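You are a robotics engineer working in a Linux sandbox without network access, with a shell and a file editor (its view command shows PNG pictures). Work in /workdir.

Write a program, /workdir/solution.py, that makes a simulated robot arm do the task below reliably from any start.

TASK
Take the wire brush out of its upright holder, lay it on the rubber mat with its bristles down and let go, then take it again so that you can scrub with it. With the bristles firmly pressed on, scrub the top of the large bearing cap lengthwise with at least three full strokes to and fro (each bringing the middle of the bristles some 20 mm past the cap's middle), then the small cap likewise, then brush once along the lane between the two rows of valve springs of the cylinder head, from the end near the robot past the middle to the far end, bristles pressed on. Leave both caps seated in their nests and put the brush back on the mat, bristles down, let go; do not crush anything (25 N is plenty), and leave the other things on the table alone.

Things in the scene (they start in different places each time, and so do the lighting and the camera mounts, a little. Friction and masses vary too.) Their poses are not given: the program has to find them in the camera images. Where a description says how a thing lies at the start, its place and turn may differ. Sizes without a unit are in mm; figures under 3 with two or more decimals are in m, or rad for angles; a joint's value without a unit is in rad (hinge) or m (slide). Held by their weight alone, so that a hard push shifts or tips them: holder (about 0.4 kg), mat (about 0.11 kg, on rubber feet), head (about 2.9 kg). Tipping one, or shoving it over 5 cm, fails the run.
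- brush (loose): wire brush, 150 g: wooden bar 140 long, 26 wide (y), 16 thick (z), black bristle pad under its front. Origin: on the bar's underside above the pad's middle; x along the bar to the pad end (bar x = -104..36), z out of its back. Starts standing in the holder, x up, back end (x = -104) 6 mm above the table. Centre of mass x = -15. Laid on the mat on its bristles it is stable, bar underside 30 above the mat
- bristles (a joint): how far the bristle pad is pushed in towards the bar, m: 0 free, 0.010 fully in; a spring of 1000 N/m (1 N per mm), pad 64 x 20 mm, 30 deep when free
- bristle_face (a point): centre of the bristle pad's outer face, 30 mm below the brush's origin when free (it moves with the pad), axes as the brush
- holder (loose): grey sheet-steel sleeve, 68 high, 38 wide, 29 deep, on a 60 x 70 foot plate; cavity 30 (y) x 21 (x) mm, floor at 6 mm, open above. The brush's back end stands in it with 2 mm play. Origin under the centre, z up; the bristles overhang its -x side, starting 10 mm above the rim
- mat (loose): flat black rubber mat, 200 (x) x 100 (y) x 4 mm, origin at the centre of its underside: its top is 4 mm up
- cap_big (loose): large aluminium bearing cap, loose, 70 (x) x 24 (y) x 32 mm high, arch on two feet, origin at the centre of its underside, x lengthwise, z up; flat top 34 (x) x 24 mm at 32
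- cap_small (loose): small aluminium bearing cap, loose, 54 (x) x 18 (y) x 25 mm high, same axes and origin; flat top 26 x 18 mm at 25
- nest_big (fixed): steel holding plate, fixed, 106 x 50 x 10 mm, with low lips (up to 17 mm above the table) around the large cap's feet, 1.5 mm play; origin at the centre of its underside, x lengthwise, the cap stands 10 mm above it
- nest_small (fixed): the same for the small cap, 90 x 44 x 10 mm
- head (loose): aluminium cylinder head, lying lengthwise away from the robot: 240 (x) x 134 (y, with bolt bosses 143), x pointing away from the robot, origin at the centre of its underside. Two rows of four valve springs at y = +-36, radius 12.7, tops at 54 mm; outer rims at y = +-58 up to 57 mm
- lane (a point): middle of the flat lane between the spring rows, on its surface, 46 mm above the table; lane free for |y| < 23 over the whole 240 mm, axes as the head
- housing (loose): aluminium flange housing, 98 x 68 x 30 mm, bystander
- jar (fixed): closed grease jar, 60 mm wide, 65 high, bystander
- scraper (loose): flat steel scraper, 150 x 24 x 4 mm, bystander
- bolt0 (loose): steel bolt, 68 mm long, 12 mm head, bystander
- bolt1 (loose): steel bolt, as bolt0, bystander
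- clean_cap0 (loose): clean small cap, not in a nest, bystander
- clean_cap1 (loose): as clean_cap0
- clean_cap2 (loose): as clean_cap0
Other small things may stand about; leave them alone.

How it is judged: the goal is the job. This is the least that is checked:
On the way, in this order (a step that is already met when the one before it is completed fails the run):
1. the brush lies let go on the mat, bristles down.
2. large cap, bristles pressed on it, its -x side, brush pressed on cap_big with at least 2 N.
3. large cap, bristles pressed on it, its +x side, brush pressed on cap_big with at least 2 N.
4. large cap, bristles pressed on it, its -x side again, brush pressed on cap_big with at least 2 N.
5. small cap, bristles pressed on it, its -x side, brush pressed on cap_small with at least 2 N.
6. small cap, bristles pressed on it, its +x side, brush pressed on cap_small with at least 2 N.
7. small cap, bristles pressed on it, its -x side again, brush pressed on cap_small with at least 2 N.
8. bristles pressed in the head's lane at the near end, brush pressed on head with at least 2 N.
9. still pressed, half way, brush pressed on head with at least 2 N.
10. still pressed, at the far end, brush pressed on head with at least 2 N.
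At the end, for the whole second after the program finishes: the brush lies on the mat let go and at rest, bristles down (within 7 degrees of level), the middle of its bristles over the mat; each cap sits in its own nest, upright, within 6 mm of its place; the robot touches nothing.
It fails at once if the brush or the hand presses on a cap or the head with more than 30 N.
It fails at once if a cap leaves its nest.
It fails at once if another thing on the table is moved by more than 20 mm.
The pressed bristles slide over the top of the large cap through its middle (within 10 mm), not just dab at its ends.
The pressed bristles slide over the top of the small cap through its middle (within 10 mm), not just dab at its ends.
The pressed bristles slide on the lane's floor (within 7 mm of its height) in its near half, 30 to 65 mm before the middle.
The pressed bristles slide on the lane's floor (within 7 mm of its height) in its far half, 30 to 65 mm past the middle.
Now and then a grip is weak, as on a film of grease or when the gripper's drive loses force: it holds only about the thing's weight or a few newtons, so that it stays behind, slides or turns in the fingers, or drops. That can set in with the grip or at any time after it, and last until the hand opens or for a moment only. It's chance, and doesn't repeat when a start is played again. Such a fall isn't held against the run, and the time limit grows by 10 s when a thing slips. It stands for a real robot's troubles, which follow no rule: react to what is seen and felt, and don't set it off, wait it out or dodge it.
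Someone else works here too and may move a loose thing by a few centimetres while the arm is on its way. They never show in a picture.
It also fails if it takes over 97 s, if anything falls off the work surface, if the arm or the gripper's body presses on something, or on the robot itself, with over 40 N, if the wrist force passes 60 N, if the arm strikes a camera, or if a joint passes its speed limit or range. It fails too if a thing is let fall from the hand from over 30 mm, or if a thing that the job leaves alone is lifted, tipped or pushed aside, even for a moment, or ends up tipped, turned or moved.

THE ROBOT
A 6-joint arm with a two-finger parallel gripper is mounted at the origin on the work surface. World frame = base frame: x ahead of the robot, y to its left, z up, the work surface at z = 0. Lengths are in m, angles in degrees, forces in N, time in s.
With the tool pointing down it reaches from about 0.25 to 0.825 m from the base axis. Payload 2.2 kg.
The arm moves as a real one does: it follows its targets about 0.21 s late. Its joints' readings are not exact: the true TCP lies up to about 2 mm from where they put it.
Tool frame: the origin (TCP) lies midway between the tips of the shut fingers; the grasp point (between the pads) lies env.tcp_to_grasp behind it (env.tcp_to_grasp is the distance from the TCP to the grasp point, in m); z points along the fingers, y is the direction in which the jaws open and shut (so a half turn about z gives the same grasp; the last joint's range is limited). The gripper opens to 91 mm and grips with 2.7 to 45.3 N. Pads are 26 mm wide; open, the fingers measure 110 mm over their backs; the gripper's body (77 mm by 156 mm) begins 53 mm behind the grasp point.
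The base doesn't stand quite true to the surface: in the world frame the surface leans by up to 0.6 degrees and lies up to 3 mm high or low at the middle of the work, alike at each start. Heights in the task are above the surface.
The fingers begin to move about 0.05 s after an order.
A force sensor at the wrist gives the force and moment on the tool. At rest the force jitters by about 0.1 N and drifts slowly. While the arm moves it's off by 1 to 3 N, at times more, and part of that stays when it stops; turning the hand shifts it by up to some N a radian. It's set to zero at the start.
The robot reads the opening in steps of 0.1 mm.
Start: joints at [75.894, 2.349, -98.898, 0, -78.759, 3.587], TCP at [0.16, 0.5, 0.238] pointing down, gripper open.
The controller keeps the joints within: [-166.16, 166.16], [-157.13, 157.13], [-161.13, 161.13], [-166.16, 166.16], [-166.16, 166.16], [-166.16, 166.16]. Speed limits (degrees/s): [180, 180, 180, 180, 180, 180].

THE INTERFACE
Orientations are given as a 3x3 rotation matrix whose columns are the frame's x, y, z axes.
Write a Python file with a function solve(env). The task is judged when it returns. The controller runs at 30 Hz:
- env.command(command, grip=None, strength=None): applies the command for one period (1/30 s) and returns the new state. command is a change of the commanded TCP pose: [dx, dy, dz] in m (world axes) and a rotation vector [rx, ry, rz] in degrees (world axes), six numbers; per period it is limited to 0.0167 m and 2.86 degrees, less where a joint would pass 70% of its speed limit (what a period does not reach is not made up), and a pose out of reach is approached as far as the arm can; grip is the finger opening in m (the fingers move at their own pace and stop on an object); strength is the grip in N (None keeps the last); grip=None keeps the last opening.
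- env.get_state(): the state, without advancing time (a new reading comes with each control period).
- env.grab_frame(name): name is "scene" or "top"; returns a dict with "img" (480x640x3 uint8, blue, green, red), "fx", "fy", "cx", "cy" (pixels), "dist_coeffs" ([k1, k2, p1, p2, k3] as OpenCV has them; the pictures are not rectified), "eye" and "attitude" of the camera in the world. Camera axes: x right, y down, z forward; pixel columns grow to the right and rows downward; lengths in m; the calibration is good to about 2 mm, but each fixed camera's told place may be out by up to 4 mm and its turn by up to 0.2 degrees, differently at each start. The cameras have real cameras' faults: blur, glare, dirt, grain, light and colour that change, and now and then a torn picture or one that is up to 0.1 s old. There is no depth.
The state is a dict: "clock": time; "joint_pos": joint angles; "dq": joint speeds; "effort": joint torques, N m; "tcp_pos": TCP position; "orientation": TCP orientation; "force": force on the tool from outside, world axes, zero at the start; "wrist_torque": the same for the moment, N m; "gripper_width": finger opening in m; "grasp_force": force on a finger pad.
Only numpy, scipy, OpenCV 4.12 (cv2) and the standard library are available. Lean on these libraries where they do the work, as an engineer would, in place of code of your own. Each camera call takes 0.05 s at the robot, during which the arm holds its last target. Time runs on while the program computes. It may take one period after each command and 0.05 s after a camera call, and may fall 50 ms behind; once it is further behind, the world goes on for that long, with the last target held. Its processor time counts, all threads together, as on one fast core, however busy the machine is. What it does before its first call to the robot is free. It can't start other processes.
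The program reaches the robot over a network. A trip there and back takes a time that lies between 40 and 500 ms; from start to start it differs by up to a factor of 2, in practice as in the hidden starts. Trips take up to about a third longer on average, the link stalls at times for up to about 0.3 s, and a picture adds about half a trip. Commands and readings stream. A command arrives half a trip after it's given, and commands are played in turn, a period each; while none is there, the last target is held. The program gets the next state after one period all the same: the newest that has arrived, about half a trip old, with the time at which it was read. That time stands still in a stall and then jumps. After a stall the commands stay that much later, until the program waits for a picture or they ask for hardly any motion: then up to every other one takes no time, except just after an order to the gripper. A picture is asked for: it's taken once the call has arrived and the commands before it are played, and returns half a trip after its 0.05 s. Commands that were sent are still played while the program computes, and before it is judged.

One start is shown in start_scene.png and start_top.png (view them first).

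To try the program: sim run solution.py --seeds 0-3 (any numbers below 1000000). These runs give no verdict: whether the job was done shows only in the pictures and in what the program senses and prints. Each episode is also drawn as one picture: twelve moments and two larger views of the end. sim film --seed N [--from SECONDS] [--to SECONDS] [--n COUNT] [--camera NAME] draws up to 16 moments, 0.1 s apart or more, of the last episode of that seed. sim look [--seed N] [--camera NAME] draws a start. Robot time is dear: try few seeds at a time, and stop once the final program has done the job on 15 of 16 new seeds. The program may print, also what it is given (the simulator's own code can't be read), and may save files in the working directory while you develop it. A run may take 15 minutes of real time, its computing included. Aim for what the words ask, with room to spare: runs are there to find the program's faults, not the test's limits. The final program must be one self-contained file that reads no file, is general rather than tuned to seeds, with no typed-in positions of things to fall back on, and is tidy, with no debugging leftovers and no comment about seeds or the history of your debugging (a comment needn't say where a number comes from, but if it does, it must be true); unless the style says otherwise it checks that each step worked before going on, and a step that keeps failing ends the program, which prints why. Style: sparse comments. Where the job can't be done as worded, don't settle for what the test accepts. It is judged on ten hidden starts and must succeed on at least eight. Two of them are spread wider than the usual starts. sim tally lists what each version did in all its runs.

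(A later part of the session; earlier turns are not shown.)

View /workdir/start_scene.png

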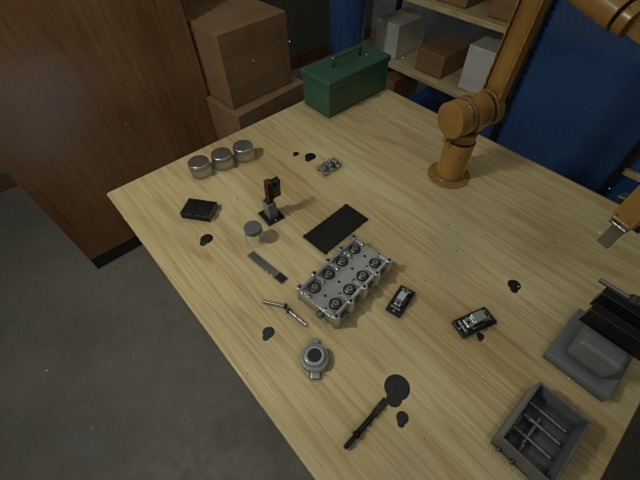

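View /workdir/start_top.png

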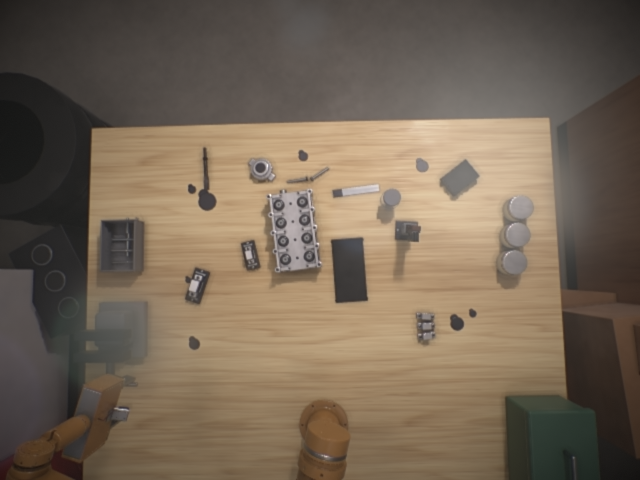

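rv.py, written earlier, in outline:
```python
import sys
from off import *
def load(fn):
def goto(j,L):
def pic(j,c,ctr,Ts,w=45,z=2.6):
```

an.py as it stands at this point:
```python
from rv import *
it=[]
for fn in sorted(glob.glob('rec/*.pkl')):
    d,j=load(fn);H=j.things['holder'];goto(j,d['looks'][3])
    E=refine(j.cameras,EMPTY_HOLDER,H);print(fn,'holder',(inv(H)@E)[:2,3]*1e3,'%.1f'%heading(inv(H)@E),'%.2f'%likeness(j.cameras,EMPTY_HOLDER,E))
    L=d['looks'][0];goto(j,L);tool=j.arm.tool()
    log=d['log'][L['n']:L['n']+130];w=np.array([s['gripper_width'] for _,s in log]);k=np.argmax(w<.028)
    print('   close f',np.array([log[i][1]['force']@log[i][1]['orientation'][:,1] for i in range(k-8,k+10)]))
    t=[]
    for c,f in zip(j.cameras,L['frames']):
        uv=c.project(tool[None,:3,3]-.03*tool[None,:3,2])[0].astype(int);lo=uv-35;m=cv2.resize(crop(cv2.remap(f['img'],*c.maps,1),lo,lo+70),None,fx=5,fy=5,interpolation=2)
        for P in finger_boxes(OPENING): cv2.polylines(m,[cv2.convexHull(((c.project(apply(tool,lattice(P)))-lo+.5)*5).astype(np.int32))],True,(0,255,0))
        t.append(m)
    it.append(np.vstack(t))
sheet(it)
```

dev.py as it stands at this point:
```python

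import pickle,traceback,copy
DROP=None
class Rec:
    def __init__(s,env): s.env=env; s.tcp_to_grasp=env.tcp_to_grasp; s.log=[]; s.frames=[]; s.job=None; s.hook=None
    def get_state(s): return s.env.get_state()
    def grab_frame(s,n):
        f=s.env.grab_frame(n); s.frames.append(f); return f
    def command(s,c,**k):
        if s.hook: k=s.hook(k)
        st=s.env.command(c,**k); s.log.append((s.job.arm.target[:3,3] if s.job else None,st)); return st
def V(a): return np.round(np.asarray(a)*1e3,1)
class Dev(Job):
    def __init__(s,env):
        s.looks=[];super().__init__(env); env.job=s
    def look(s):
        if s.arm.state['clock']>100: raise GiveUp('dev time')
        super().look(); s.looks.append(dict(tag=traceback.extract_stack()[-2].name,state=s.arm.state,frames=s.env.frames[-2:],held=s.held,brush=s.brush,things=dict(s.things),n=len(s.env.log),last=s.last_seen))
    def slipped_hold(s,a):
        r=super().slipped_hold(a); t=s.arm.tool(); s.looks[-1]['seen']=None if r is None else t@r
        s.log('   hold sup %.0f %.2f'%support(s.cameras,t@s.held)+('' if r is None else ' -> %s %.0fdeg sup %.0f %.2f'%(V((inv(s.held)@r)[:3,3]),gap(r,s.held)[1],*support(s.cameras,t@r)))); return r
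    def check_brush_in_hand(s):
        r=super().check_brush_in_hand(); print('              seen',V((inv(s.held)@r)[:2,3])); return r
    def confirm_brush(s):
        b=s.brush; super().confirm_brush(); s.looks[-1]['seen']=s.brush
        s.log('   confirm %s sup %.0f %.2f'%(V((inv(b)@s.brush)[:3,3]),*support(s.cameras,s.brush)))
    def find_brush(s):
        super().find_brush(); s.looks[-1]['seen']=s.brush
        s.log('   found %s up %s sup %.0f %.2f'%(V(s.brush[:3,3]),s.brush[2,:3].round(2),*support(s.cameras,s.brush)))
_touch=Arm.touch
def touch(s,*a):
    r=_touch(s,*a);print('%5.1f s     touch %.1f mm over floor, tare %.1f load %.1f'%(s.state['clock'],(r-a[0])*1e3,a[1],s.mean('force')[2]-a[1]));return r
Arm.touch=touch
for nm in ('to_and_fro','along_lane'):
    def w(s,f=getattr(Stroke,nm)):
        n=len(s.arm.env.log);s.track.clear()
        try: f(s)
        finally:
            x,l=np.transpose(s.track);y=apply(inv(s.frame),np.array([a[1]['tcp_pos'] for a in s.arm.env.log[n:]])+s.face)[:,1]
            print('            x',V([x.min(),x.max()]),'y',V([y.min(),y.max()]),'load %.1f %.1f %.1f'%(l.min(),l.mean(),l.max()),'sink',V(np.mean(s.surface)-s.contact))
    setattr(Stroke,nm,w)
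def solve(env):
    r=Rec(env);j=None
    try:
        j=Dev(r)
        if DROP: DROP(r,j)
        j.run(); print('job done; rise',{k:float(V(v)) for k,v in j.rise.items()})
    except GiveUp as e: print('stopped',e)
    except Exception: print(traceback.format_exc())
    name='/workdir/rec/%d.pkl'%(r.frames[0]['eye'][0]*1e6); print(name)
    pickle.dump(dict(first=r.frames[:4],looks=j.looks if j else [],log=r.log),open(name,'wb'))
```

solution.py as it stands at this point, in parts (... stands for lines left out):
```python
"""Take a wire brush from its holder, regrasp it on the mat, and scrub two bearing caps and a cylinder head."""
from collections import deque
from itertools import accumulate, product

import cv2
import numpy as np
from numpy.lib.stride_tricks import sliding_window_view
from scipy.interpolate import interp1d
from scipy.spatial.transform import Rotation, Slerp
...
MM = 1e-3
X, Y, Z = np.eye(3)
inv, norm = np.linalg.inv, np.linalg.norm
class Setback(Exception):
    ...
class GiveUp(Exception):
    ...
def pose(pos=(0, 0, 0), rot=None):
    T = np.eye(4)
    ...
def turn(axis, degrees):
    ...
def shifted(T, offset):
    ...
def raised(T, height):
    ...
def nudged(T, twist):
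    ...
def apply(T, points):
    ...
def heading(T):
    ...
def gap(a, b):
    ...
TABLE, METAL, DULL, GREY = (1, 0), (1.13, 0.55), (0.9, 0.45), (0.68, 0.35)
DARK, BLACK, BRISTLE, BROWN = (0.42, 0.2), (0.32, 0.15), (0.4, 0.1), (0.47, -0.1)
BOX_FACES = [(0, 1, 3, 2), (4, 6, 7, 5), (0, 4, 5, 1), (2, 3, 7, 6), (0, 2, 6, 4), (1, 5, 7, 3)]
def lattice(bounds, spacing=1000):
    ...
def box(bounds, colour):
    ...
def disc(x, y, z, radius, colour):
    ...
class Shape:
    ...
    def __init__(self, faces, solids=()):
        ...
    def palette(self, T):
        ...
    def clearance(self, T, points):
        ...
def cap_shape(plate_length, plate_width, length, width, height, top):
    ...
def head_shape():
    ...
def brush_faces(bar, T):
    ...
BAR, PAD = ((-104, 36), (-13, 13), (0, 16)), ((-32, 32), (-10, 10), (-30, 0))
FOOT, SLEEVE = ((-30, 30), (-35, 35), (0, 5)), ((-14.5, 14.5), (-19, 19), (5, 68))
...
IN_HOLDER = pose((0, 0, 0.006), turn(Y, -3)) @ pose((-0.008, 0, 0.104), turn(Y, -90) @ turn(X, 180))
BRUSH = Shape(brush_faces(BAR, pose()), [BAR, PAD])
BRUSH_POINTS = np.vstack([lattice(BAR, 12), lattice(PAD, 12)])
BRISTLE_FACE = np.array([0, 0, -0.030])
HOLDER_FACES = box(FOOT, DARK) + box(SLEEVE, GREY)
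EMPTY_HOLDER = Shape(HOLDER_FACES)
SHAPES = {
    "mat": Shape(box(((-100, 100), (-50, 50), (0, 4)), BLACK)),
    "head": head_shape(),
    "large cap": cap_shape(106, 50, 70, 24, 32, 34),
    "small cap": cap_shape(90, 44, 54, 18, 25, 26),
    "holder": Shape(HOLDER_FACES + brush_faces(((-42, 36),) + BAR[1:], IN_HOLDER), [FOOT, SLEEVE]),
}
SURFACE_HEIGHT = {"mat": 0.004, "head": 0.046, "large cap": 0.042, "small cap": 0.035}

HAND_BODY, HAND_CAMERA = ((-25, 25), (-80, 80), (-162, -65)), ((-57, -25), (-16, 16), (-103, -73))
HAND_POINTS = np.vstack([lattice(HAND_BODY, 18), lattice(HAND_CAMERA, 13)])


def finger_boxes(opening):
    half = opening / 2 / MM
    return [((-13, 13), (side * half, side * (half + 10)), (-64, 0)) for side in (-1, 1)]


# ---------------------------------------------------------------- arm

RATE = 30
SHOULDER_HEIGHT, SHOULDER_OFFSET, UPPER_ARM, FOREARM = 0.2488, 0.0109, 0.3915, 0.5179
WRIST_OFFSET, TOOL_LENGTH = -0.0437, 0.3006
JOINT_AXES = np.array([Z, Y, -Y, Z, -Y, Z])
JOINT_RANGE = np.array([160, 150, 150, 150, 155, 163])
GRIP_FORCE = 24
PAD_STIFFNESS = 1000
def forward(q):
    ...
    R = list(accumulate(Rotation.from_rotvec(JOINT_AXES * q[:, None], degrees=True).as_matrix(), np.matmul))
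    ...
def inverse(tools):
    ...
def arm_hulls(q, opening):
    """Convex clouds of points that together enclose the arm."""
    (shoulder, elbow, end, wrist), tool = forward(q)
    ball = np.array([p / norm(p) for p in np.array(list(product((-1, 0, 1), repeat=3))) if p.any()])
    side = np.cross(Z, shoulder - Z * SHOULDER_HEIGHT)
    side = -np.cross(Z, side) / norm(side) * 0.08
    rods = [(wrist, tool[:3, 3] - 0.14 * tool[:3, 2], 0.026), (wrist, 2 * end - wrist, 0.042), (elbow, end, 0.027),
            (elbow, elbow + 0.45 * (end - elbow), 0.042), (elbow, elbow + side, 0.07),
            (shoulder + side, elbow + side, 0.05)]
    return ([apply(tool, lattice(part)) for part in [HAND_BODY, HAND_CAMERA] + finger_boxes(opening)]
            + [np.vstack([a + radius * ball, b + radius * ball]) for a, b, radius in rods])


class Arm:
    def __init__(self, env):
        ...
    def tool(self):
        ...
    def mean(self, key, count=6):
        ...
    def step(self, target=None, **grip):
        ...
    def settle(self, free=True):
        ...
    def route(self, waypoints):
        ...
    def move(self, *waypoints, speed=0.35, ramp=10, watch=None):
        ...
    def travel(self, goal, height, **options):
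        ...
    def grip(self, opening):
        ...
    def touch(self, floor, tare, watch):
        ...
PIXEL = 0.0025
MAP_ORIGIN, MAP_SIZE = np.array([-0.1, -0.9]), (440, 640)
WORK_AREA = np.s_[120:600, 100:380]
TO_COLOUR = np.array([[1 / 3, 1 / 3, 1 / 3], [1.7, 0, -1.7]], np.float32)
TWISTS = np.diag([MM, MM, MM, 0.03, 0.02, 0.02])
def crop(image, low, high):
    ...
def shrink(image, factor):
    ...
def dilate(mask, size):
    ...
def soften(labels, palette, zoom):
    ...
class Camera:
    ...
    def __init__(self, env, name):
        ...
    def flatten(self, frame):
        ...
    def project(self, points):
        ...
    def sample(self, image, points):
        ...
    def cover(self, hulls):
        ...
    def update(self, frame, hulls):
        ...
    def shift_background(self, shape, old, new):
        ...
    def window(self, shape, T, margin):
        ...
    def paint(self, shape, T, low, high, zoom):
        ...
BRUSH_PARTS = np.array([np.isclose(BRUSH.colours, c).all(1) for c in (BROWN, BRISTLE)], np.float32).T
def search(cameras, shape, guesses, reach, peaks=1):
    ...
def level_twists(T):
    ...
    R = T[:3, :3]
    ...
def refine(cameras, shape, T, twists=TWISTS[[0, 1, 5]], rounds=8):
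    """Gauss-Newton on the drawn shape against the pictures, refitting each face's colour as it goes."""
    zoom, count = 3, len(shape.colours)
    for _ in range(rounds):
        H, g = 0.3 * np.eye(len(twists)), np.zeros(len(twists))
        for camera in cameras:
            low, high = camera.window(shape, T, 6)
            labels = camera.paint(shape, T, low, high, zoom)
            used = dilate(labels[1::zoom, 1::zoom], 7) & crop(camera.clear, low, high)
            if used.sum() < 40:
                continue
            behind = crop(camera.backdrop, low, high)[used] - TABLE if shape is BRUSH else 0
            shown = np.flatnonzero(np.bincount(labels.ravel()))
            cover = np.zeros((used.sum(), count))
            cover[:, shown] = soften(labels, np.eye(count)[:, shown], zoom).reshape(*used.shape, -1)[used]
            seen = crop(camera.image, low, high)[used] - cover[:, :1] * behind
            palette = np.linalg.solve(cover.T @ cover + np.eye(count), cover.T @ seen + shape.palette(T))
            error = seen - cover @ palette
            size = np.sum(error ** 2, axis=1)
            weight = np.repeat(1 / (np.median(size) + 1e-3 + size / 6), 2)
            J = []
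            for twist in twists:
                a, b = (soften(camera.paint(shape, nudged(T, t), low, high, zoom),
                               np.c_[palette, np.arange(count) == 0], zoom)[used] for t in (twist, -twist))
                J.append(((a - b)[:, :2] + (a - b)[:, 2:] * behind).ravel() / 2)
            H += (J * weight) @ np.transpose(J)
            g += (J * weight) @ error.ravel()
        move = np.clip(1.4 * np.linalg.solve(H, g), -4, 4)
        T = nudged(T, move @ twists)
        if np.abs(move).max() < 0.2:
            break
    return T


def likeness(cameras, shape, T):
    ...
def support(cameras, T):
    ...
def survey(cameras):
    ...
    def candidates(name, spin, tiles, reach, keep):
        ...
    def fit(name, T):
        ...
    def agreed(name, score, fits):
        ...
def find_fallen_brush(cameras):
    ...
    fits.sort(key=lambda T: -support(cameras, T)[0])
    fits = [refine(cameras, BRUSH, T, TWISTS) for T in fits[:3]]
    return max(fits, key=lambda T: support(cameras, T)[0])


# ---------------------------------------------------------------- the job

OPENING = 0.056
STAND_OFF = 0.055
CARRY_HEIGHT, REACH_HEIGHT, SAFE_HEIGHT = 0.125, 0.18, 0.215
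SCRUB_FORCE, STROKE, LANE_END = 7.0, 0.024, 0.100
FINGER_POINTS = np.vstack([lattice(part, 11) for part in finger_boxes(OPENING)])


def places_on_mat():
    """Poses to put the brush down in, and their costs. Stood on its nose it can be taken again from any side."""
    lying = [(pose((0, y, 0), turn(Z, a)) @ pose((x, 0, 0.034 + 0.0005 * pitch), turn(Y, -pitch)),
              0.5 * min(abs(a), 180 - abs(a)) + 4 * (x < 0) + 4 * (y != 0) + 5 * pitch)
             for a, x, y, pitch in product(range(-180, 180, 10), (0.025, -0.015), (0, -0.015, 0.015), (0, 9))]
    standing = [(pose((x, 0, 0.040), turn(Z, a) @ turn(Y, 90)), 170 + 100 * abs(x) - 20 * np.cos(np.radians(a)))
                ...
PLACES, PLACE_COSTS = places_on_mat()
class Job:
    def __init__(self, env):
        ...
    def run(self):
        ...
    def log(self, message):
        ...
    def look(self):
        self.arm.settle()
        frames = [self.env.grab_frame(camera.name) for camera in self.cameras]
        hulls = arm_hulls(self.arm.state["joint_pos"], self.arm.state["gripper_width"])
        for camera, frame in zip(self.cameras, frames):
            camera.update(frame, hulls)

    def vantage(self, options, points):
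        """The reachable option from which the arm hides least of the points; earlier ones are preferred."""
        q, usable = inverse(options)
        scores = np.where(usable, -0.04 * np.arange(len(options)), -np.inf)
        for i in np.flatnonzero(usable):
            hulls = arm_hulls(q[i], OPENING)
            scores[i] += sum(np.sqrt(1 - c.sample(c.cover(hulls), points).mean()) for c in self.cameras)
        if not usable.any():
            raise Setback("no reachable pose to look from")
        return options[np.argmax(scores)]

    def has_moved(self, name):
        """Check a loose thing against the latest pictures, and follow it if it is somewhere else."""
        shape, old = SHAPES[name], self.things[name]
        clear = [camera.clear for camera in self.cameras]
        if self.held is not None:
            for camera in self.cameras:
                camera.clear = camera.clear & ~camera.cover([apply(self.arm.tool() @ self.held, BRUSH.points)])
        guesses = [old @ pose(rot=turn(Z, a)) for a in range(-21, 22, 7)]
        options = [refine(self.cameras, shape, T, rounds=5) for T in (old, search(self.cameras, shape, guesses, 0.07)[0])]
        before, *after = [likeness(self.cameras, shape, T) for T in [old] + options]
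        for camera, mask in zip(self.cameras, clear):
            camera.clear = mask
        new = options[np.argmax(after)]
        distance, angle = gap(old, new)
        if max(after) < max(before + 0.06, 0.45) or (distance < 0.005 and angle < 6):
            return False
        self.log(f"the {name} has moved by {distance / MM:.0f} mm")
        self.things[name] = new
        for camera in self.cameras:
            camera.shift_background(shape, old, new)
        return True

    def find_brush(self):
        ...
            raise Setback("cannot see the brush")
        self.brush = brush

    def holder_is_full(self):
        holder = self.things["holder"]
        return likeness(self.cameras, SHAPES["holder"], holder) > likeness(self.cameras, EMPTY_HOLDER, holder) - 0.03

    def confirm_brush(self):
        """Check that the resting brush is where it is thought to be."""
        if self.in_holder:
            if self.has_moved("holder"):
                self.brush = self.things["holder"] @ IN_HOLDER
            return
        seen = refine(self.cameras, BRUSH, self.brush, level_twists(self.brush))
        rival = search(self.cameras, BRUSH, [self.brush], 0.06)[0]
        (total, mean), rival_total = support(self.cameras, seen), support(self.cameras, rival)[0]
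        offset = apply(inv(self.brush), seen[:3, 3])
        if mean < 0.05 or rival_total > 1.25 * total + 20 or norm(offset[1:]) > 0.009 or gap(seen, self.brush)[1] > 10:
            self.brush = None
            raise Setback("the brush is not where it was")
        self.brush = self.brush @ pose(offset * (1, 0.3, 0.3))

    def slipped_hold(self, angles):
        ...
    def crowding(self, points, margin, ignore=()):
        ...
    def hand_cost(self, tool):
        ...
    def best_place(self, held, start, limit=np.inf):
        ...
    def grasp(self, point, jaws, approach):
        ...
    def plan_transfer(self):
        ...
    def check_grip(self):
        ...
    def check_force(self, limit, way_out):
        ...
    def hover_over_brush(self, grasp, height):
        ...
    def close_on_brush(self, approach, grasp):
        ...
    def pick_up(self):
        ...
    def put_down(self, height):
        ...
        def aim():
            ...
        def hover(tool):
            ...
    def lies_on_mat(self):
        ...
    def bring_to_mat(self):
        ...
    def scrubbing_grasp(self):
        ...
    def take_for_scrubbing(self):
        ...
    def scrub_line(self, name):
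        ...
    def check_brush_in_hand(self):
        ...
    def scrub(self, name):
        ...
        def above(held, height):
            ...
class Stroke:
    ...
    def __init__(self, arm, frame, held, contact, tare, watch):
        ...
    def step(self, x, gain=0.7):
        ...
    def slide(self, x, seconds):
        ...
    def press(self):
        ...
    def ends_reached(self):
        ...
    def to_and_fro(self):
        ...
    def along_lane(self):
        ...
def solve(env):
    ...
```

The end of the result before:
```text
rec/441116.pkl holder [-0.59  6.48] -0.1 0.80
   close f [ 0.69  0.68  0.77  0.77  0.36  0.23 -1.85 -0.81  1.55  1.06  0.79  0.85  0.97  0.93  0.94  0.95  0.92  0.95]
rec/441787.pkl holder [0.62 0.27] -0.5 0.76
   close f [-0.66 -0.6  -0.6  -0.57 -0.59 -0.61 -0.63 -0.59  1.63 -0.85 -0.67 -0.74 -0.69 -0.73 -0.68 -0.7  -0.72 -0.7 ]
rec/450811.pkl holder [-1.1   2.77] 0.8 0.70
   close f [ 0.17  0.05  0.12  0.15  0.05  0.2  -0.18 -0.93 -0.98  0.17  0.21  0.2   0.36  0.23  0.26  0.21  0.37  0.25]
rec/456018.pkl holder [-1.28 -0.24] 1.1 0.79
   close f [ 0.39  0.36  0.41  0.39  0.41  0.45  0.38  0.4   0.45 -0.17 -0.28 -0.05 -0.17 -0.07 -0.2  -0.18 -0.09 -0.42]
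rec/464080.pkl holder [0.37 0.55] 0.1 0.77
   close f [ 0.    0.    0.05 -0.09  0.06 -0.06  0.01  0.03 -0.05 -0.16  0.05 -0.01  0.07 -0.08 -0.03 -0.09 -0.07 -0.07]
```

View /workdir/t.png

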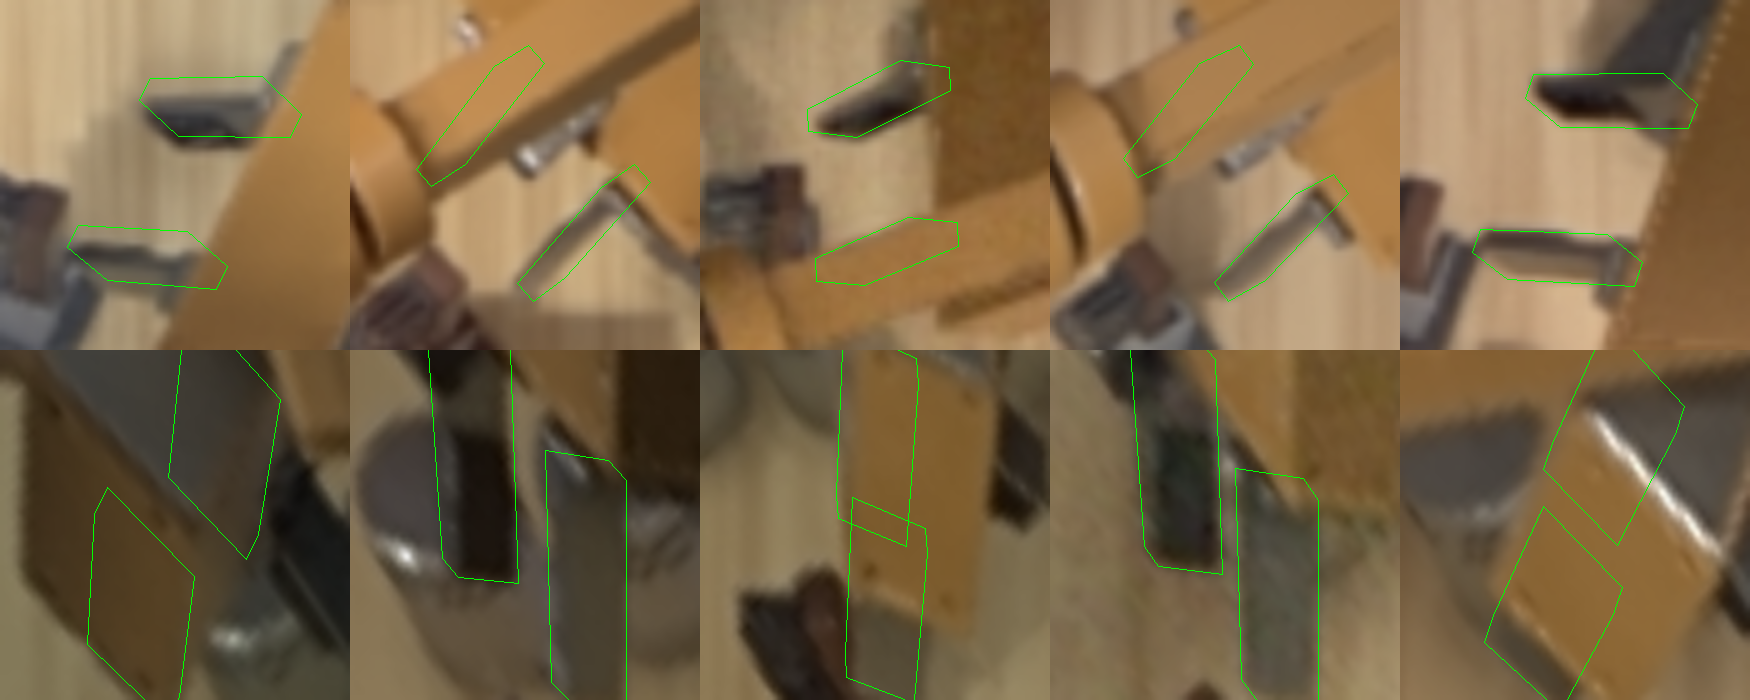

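```bash
cd /workdir; python3 - <<'E'
s=open('solution.py').read()
s=s.replace('''behind = crop(camera.backdrop, low, high)[used] - TABLE if shape is BRUSH else 0''','''behind = 0 if shape in SHAPES.values() else crop(camera.backdrop, low, high)[used] - TABLE''')
open('solution.py','w').write(s)
E
cat > an.py <<'E'
from rv import *
it=[]
for fn in sorted(glob.glob('rec/*.pkl')):
    d,j=load(fn);L=d['looks'][0];goto(j,L);tool=j.arm.tool();h=arm_hulls(L['state']['joint_pos'],OPENING)
    for c in j.cameras: c.clear=~c.cover(h[:2]+h[4:])
    o=[]
    for w,th in ((13,8),(12,6),(11,7)):
        F=Shape(sum([box(((-w,w),sorted((k*28,k*(28+th))),(-64,0)),DARK) for k in (-1,1)],[]))
        for cs in (j.cameras,j.cameras[:1],j.cameras[1:]):
            T=refine(cs,F,tool,level_twists(tool)[:2]);o+=[(T-tool)[:2,3]*1e3,'%.2f'%likeness(cs,F,T)]
        o+=['\n      ']
    print(fn[4:10],*o,'lateral dir',tool[:2,1])
E
python3 an.py
```

```text
441116 [-3.49  0.9 ] 0.42 [-3.49  0.9 ] 0.42 [0. 0.] 0.00 
       [-2.67  2.38] 0.58 [-2.67  2.38] 0.58 [0. 0.] 0.00 
       [-3.    1.74] 0.55 [-3.    1.74] 0.55 [0. 0.] 0.00 
       lateral dir [-0.44  0.9 ]
441787 [-1.13 -0.69] 0.55 [-2.9   0.24] 0.66 [-0.41  1.11] 0.54 
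       [-0.82  0.  ] 0.55 [-2.61  0.82] 0.69 [-0.22  2.04] 0.53 
       [-1.16 -0.43] 0.52 [-3.68  1.28] 0.71 [-0.17  1.58] 0.53 
       lateral dir [-0.66 -0.75]
450811 [4.21 1.4 ] 0.33 [3.71 0.89] 0.36 [2.91 8.92] -0.09 
       [3.09 0.8 ] 0.38 [3.19 0.69] 0.38 [ 2.14 10.92] -0.10 
       [2.87 1.15] 0.35 [3.22 0.84] 0.35 [0.94 9.56] -0.12 
       lateral dir [0.05 1.  ]
456018 [-0.63 -0.23] 0.70 [-1.25  0.85] 0.59 [-1.48 -2.27] 0.68 
       [-0.23  0.44] 0.68 [-1.52  1.81] 0.62 [-0.62 -1.78] 0.66 
       [-0.41  0.09] 0.67 [-2.1  1.8] 0.63 [-0.64 -2.11] 0.64 
       lateral dir [-0.59 -0.81]
464080 [ 2.68 -0.84] 0.71 [ 2.68 -0.84] 0.71 [0. 0.] 0.00 
       [ 2.39 -1.06] 0.70 [ 2.39 -1.06] 0.70 [0. 0.] 0.00 
       [ 2.03 -1.15] 0.70 [ 2.03 -1.15] 0.70 [0. 0.] 0.00 
       lateral dir [-0.32  0.95]
```

```bash
cd /workdir; cat > an.py <<'E'
from rv import *
it=[]
for fn in sorted(glob.glob('rec/*.pkl')):
    d,j=load(fn);L=d['looks'][0];goto(j,L);tool=j.arm.tool();h=arm_hulls(L['state']['joint_pos'],OPENING)
    for c in j.cameras: c.clear=~c.cover(h[:2]+h[4:])
    o=[]
    for w,th in ((13,7),(12,6),(13,5)):
        F=Shape(sum([box(((-w,w),sorted((k*28,k*(28+th))),(-64,0)),DARK) for k in (-1,1)],[]))
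        for cs in (j.cameras,j.cameras[:1]):
            T=max((shifted(tool,(x*MM,y*MM,0)) for x in range(-9,10) for y in range(-9,10)),key=lambda T:likeness(cs,F,T));o+=[(T-tool)[:2,3]*1e3,'%.2f'%likeness(cs,F,T)]
            T=refine(cs,F,T,level_twists(tool)[:2]);o+=[(T-tool)[:2,3]*1e3,'|']
        o+=['\n      ']
    print(fn[4:10],*o,'lateral dir',tool[:2,1])
    c=j.cameras[0];uv=c.project(tool[None,:3,3]-.03*tool[None,:3,2])[0].astype(int);lo=uv-30;m=cv2.resize(crop(cv2.remap(L['frames'][0]['img'],*c.maps,1),lo,lo+60),None,fx=6,fy=6,interpolation=2)
    m2=m.copy()
    for k in range(len(F.labels)): cv2.polylines(m2,[((c.project(apply(T,F.points[F.ends[k]:F.ends[k+1]]))-lo+.5)*6).astype(np.int32)],True,(0,255,0))
    it.append(np.vstack([m,m2]))
sheet(it)
E
python3 an.py
```

View /workdir/t.png

```text
441116 [3. 7.] 0.71 [0.56 6.75] | [3. 7.] 0.71 [0.56 6.75] | 
       [1. 6.] 0.71 [-0.11  6.01] | [1. 6.] 0.71 [-0.11  6.01] | 
       [2. 6.] 0.72 [-0.53  5.39] | [2. 6.] 0.72 [-0.53  5.39] | 
       lateral dir [-0.44  0.9 ]
441787 [ 0. -1.] 0.56 [-1.  -0.7] | [-4.  2.] 0.71 [-2.69  0.28] | 
       [ 1. -1.] 0.55 [-0.96 -0.04] | [-4.  1.] 0.73 [-2.74  0.96] | 
       [1. 1.] 0.55 [-0.61  0.33] | [-4.  3.] 0.71 [-1.72  0.65] | 
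       lateral dir [-0.66 -0.75]
450811 [-5.  2.] 0.47 [3.83 1.1 ] | [-8.  5.] 0.62 [3.9  0.84] | 
       [-4.  2.] 0.52 [3.12 0.8 ] | [-8.  4.] 0.65 [3.19 0.7 ] | 
       [-5.  2.] 0.55 [3.12 0.68] | [-9.  4.] 0.66 [2.95 0.43] | 
       lateral dir [0.05 1.  ]
456018 [-1.  1.] 0.71 [-0.72  0.28] | [-3.  3.] 0.63 [-1.36  1.29] | 
       [0. 1.] 0.69 [-0.17  0.54] | [-4.  5.] 0.68 [-1.16  1.6 ] | 
       [0. 1.] 0.69 [-0.08  1.04] | [-3.  5.] 0.68 [-1.    2.43] | 
       lateral dir [-0.59 -0.81]
464080 [ 3. -1.] 0.73 [ 2.61 -1.12] | [ 3. -1.] 0.73 [ 2.61 -1.12] | 
       [ 2. -2.] 0.73 [ 2.   -1.93] | [ 2. -2.] 0.73 [ 2.   -1.93] | 
       [ 2. -3.] 0.70 [ 1.81 -2.67] | [ 2. -3.] 0.70 [ 1.81 -2.67] | 
       lateral dir [-0.32  0.95]
```

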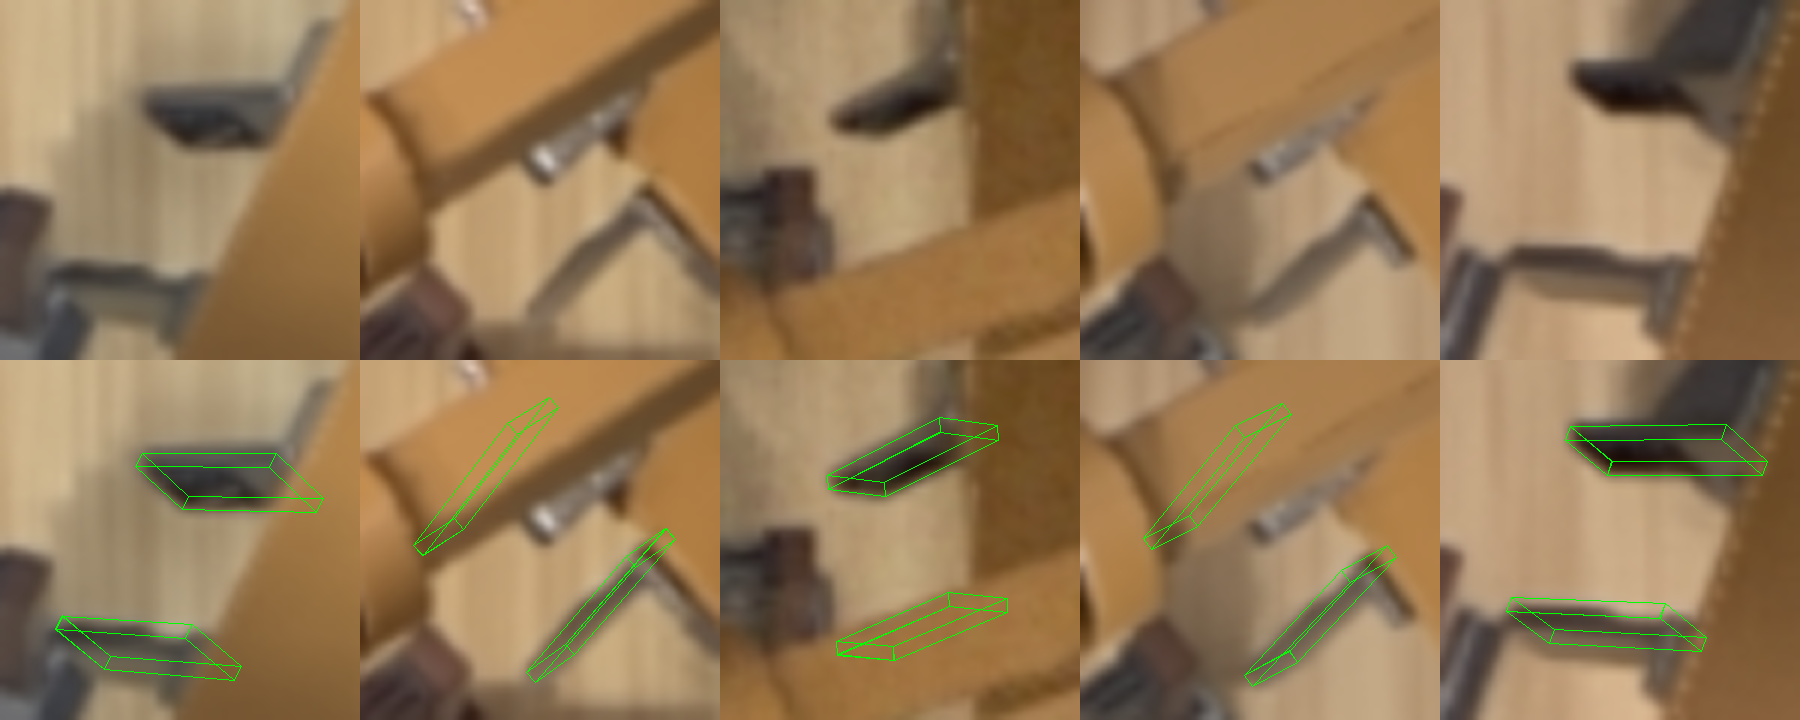

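```bash
cd /workdir; python3 - <<'E'
s=open('solution.py').read()
def rep(a,b,n=1):
    global s
    assert s.count(a)==n,(a,s.count(a)); s=s.replace(a,b)
rep('''    def confirm_brush(self):''','''    def calibrate_on_fingers(self):
        """Remove the error the cameras share, across the jaws, by finding the open fingers in the pictures."""
        tool = self.arm.tool()
        hulls = arm_hulls(self.arm.state["joint_pos"], OPENING)
        with self.masked(hulls[2:], afresh=True):
            seen = max((shifted(tool, y * MM * tool[:3, 1]) for y in range(-9, 10)),
                       key=lambda T: likeness(self.cameras, OPEN_FINGERS, T))
            seen = refine(self.cameras, OPEN_FINGERS, seen, level_twists(tool)[:2])
            trusted = likeness(self.cameras, OPEN_FINGERS, seen) > 0.35
        across = (seen - tool)[:3, 3] @ tool[:3, 1]
        if trusted and abs(across) < 0.010:
            error = 0.8 * across * tool[:3, 1] * (1, 1, 0)
            for camera in self.cameras:
                camera.errors = camera.errors + error[:2]
            self.things = {name: shifted(T, -error) for name, T in self.things.items()}

    def confirm_brush(self):''')
rep('''            if self.has_moved("holder"):
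                self.brush = self.things["holder"] @ IN_HOLDER
            return
''','''            self.calibrate_on_fingers()
            self.has_moved("holder")
            self.brush = self.things["holder"] @ IN_HOLDER
            return
''')
a=s.index("        clear = [camera.clear for");b=s.index("        new = options[np.argmax(after)]")
s=s[:a]+'''        guesses = [old @ pose(rot=turn(Z, a)) for a in range(-21, 22, 7)]
        with self.masked([] if self.held is None else [apply(self.arm.tool() @ self.held, BRUSH.points)]):
            options = [refine(self.cameras, shape, T, rounds=5)
                       for T in (old, search(self.cameras, shape, guesses, 0.07)[0])]
            before, *after = [likeness(self.cameras, shape, T) for T in [old] + options]
'''+s[b:]
rep('''    def vantage(self''','''    @contextmanager
    def masked(self, hulls, afresh=False):
        """Hide the hulls in the latest pictures, as well as the arm or (afresh) in its place."""
        saved = [camera.clear for camera in self.cameras]
        for camera in self.cameras:
            camera.clear = (camera.clear | afresh) & ~camera.cover(hulls)
        yield
        for camera, clear in zip(self.cameras, saved):
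            camera.clear = clear

    def vantage(self''')
rep("from itertools","from contextlib import contextmanager\nfrom itertools")
rep("for part in [HAND_BODY, HAND_CAMERA] + finger_boxes(opening)]","for part in finger_boxes(opening) + [HAND_BODY, HAND_CAMERA]]")
rep('"""Convex clouds of points that together enclose the arm."""','"""Convex clouds of points that together enclose the arm, the two fingers first."""')
rep('''def finger_boxes(opening):
    half = opening / 2 / MM
    return [((-13, 13), (side * half, side * (half + 10)), (-64, 0)) for side in (-1, 1)]
''','''def finger_boxes(opening, width=26, thickness=10):
    half = opening / 2 / MM
    return [((-width / 2, width / 2), y, (-64, 0)) for y in ((-half - thickness, -half), (half, half + thickness))]


OPENING = 0.056
FINGER_POINTS = np.vstack([lattice(part, 11) for part in finger_boxes(OPENING)])
OPEN_FINGERS = Shape([face for part in finger_boxes(OPENING, 24, 6) for face in box(part, DARK)])
''')
rep('''OPENING = 0.056
STAND_OFF''','STAND_OFF')
rep('''0.100
FINGER_POINTS = np.vstack([lattice(part, 11) for part in finger_boxes(OPENING)])
''','0.100\n')
open('solution.py','w').write(s)
s=open('dev.py').read()
s=s.replace("['clock']>100","['clock']>LIMIT").replace("DROP=None","DROP=None;LIMIT=100")
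s=s.replace("    def confirm_brush(s):","""    def calibrate_on_fingers(s):
        a=s.things['holder'];super().calibrate_on_fingers();print('              calib',V((s.things['holder']-a)[:2,3]))
    def confirm_brush(s):""")
open('dev.py','w').write(s)
E
cat > inj.py <<'E'

LIMIT=92
def inject(method,nth,delay,kind):
    def setup(r,j):
        st=dict(n=0,t=None,done=False);f=getattr(j,method)
        def g(*a):
            st['n']+=1
            if st['n']==nth: st['t']=0
            return f(*a)
        setattr(j,method,g)
        def hook(k):
            if st['t'] is None or st['done']: return k
            st['t']+=1;d=st['t']-int(delay*30)
            if d==0: j.log('## inject '+kind); return dict(grip=.05) if kind=='drop' else dict(strength=2.7)
            if d>0 and k.get('grip'): st['done']=True
            elif kind=='drop' and d==9: st['done']=True; return dict(grip=0)
            return k
        r.hook=hook
        sc=j.take_for_scrubbing
        def stop():
            if st['done']: raise GiveUp('## recovered')
            sc()
        j.take_for_scrubbing=stop
    return setup
E
mk(){ (cat solution.py dev.py inj.py; echo "DROP=inject($1)") > t2.py; }
mk "'put_down',1,1.3,'drop'"; sim run t2.py --seeds 1,6,7 2>&1 || true
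```

```text
seed 1: ran (46.05 s, 3.85 s of it while the program computed)
  peaks (forces smoothed over 0.04 s; joint_speed as a share of its limit): {'wrist_N': 14.76, 'joint_speed': 0.53}
  printed:
                  calib [ 1.8 -3.8]
      5.8 s     confirm [-0.   4.2  0. ] sup -1207 -0.60
     11.3 s  ## inject drop
     12.2 s  the brush slipped out of the fingers
     14.0 s     found [ 446.9 -369.1    8.4] up [-0.09 -0.99  0.06] sup 1058 0.46
     17.2 s     confirm [-0.8  0.  -0.1] sup 927 0.46
     22.8 s     hold sup 456 0.33
     25.6 s     touch 50.0 mm over floor, tare -1.3 load 15.8
     29.1 s     found [ 479.8 -256.5   36.5] up [-1.   -0.    0.09] sup 438 0.27
     32.8 s     confirm [-0. -0. -0.] sup 281 0.22
     38.4 s     hold sup 79 0.10
     41.4 s     touch 33.3 mm over floor, tare -1.5 load 5.3
     44.4 s     confirm [3.  2.2 0. ] sup 370 0.25
     44.4 s  brush on the mat
    stopped ## recovered
    /workdir/rec/441116.pkl
seed 6: ran (55.58 s, 7.22 s of it while the program computed)
  peaks (forces smoothed over 0.04 s; joint_speed as a share of its limit): {'wrist_N': 20.18, 'joint_speed': 0.53}
  printed:
                  calib [-0.6  1.2]
      5.3 s     confirm [ 0.  -1.3 -0. ] sup -1025 -0.60
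     11.2 s  ## inject drop
     12.1 s  the brush slipped out of the fingers
     13.9 s     found [ 519.4 -222.8   13.6] up [-0.   -0.99  0.12] sup 836 0.43
     17.7 s     confirm [-2.2 -0.1 -0.4] sup 909 0.48
     24.6 s     hold sup 167 0.11
     27.3 s     touch 54.5 mm over floor, tare -1.0 load 21.4
     30.8 s     found [ 421.5 -279.2   52.8] up [-1.   -0.05 -0.01] sup 440 0.33
     34.2 s     confirm [-0.  -0.   0.5] sup 195 0.30
     41.1 s     hold sup 177 0.22
     43.5 s     touch 55.9 mm over floor, tare -1.3 load 16.3
     46.3 s  the brush is not where it was
     48.2 s  cannot see the brush
     50.6 s  cannot see the brush
     53.1 s  cannot see the brush
    stopped laying the brush on the mat keeps failing: cannot see the brush
    /workdir/rec/478037.pkl
seed 7: ran (57.37 s, 8.22 s of it while the program computed)
  peaks (forces smoothed over 0.04 s; joint_speed as a share of its limit): {'wrist_N': 21.33, 'joint_speed': 0.53}
  printed:
                  calib [0.1 1.6]
      5.6 s     confirm [ 0.  -1.6 -0. ] sup -790 -0.53
     10.4 s  ## inject drop
     11.2 s  the brush slipped out of the fingers
     13.1 s     found [ 479.5 -200.5   17.1] up [ 0.03 -0.99  0.14] sup 832 0.43
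     16.7 s     confirm [-0.8 -0.   0. ] sup 799 0.42
     23.6 s     hold sup 433 0.30
     26.5 s     touch 55.9 mm over floor, tare -1.4 load 22.4
     30.0 s     found [ 391.7 -250.8   45.7] up [-1.   -0.07  0.05] sup 739 0.54
     33.4 s  the brush is not where it was
     35.5 s     found [ 387.5 -253.6   40.4] up [-1.   -0.07  0.06] sup 742 0.51
     39.0 s  the brush is not where it was
     41.6 s     found [ 391.  -251.8   44.5] up [-1.   -0.07  0.05] sup 759 0.56
     45.5 s     confirm [-0.  -0.  -0.1] sup 185 0.35
     49.8 s  the fingers did not get a firm hold
     52.0 s     found [ 391.8 -253.5   41.8] up [-1.    0.01  0.09] sup 835 0.57
     55.6 s  the brush is not where it was
    stopped laying the brush on the mat keeps failing: the brush is not where it was
    /workdir/rec/438320.pkl
seed 1 drawn, picture: /workdir/pics/film_33_1.png
seed 6 drawn, picture: /workdir/pics/film_33_6.png
seed 7 drawn, picture: /workdir/pics/film_33_7.png
3 run
```

```bash
cd /workdir; export OMP_NUM_THREADS=1 OPENBLAS_NUM_THREADS=1; python3 rv.py 478037:1,2,3,4,5,6,7,8 438320:1,2,3,4,5,6,9,10; sim film --seed 7 --from 16 --to 30 --n 16
```

View /workdir/t.png

```text
picture: /workdir/pics/part_1_7.png
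```

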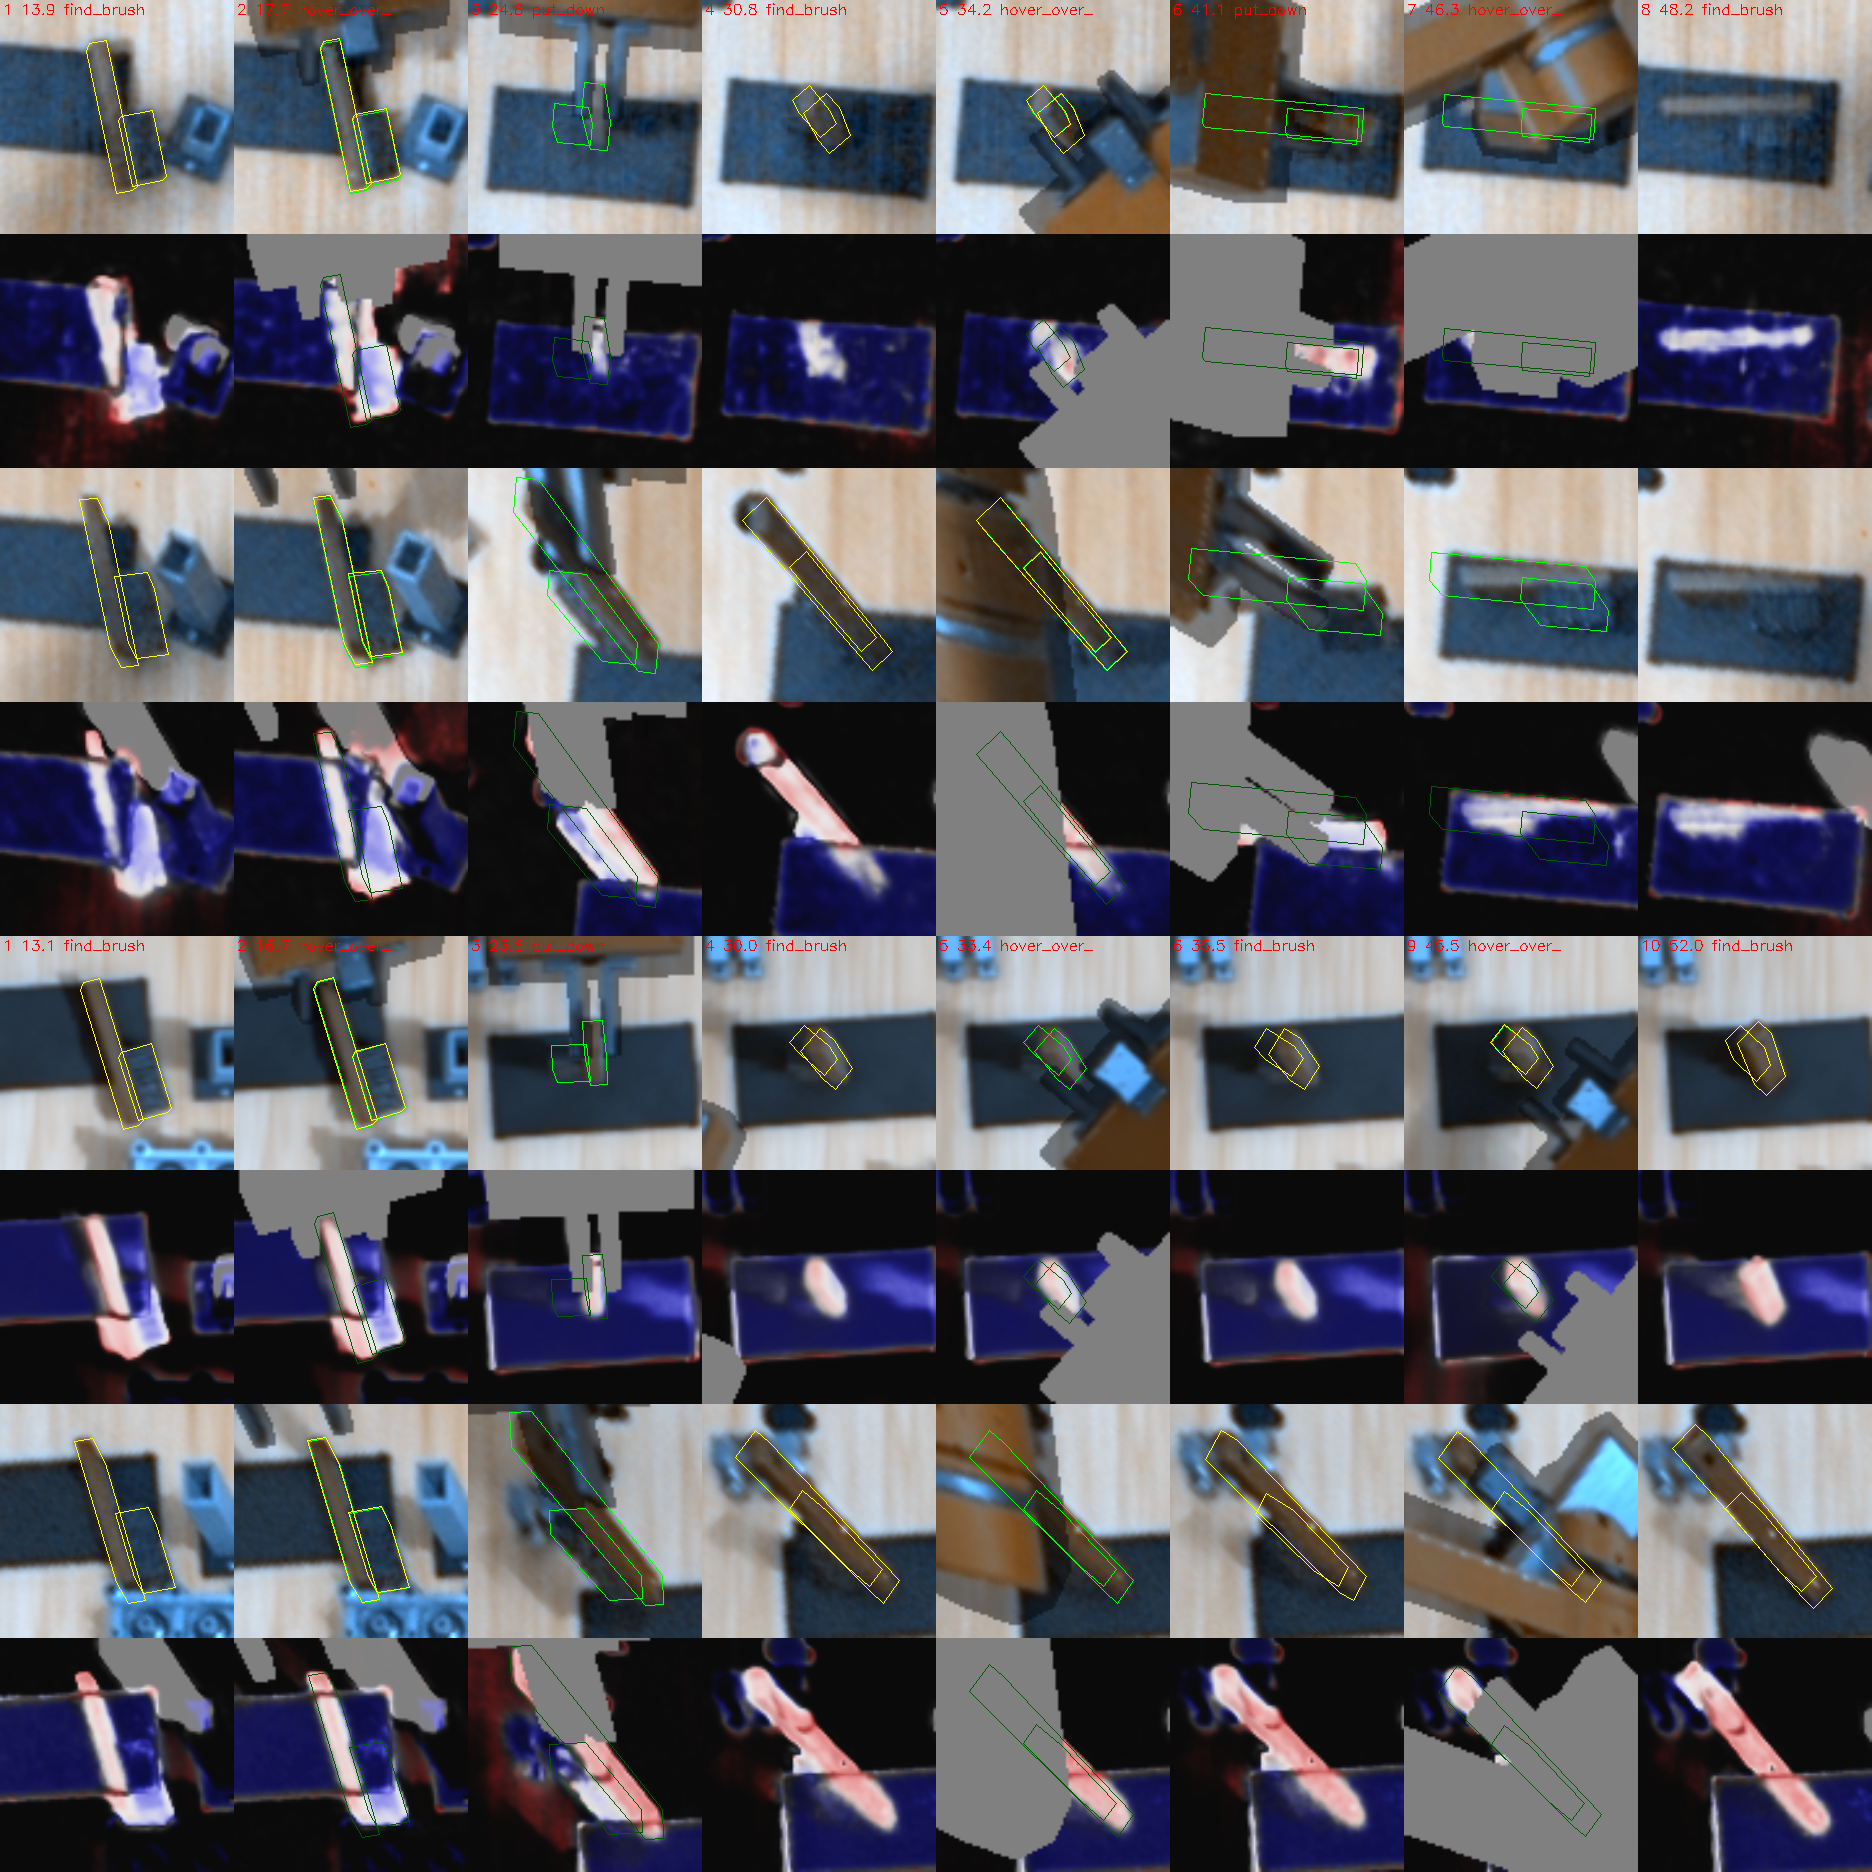

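```bash
cd /workdir; cat > an.py <<'E'
from rv import *
it=[]
for fn,ix in (('478037',(8,9,4)),('438320',(1,4)),('441116',(4,7)),('464080',(2,))):
    d,j=load('rec/%s.pkl'%fn)
    for i in ix:
        goto(j,d['looks'][i]);t=[]
        for c in j.cameras:
            uv=c.project(j.things['mat'][None,:3,3])[0].astype(int);lo=uv-(46,30);hi=uv+(46,30)
            D=crop(c.image-c.backdrop,lo,hi);D=D-np.median(D[20:40,10:80].reshape(-1,2),0)
            for k in (0,1): t.append(cv2.resize(np.clip(128+D[...,k]*(900,700)[k],0,255).astype('B'),None,fx=2.6,fy=2.6))
        it.append(np.vstack(t))
sheet(it)
E
python3 an.py
```

View /workdir/t.png

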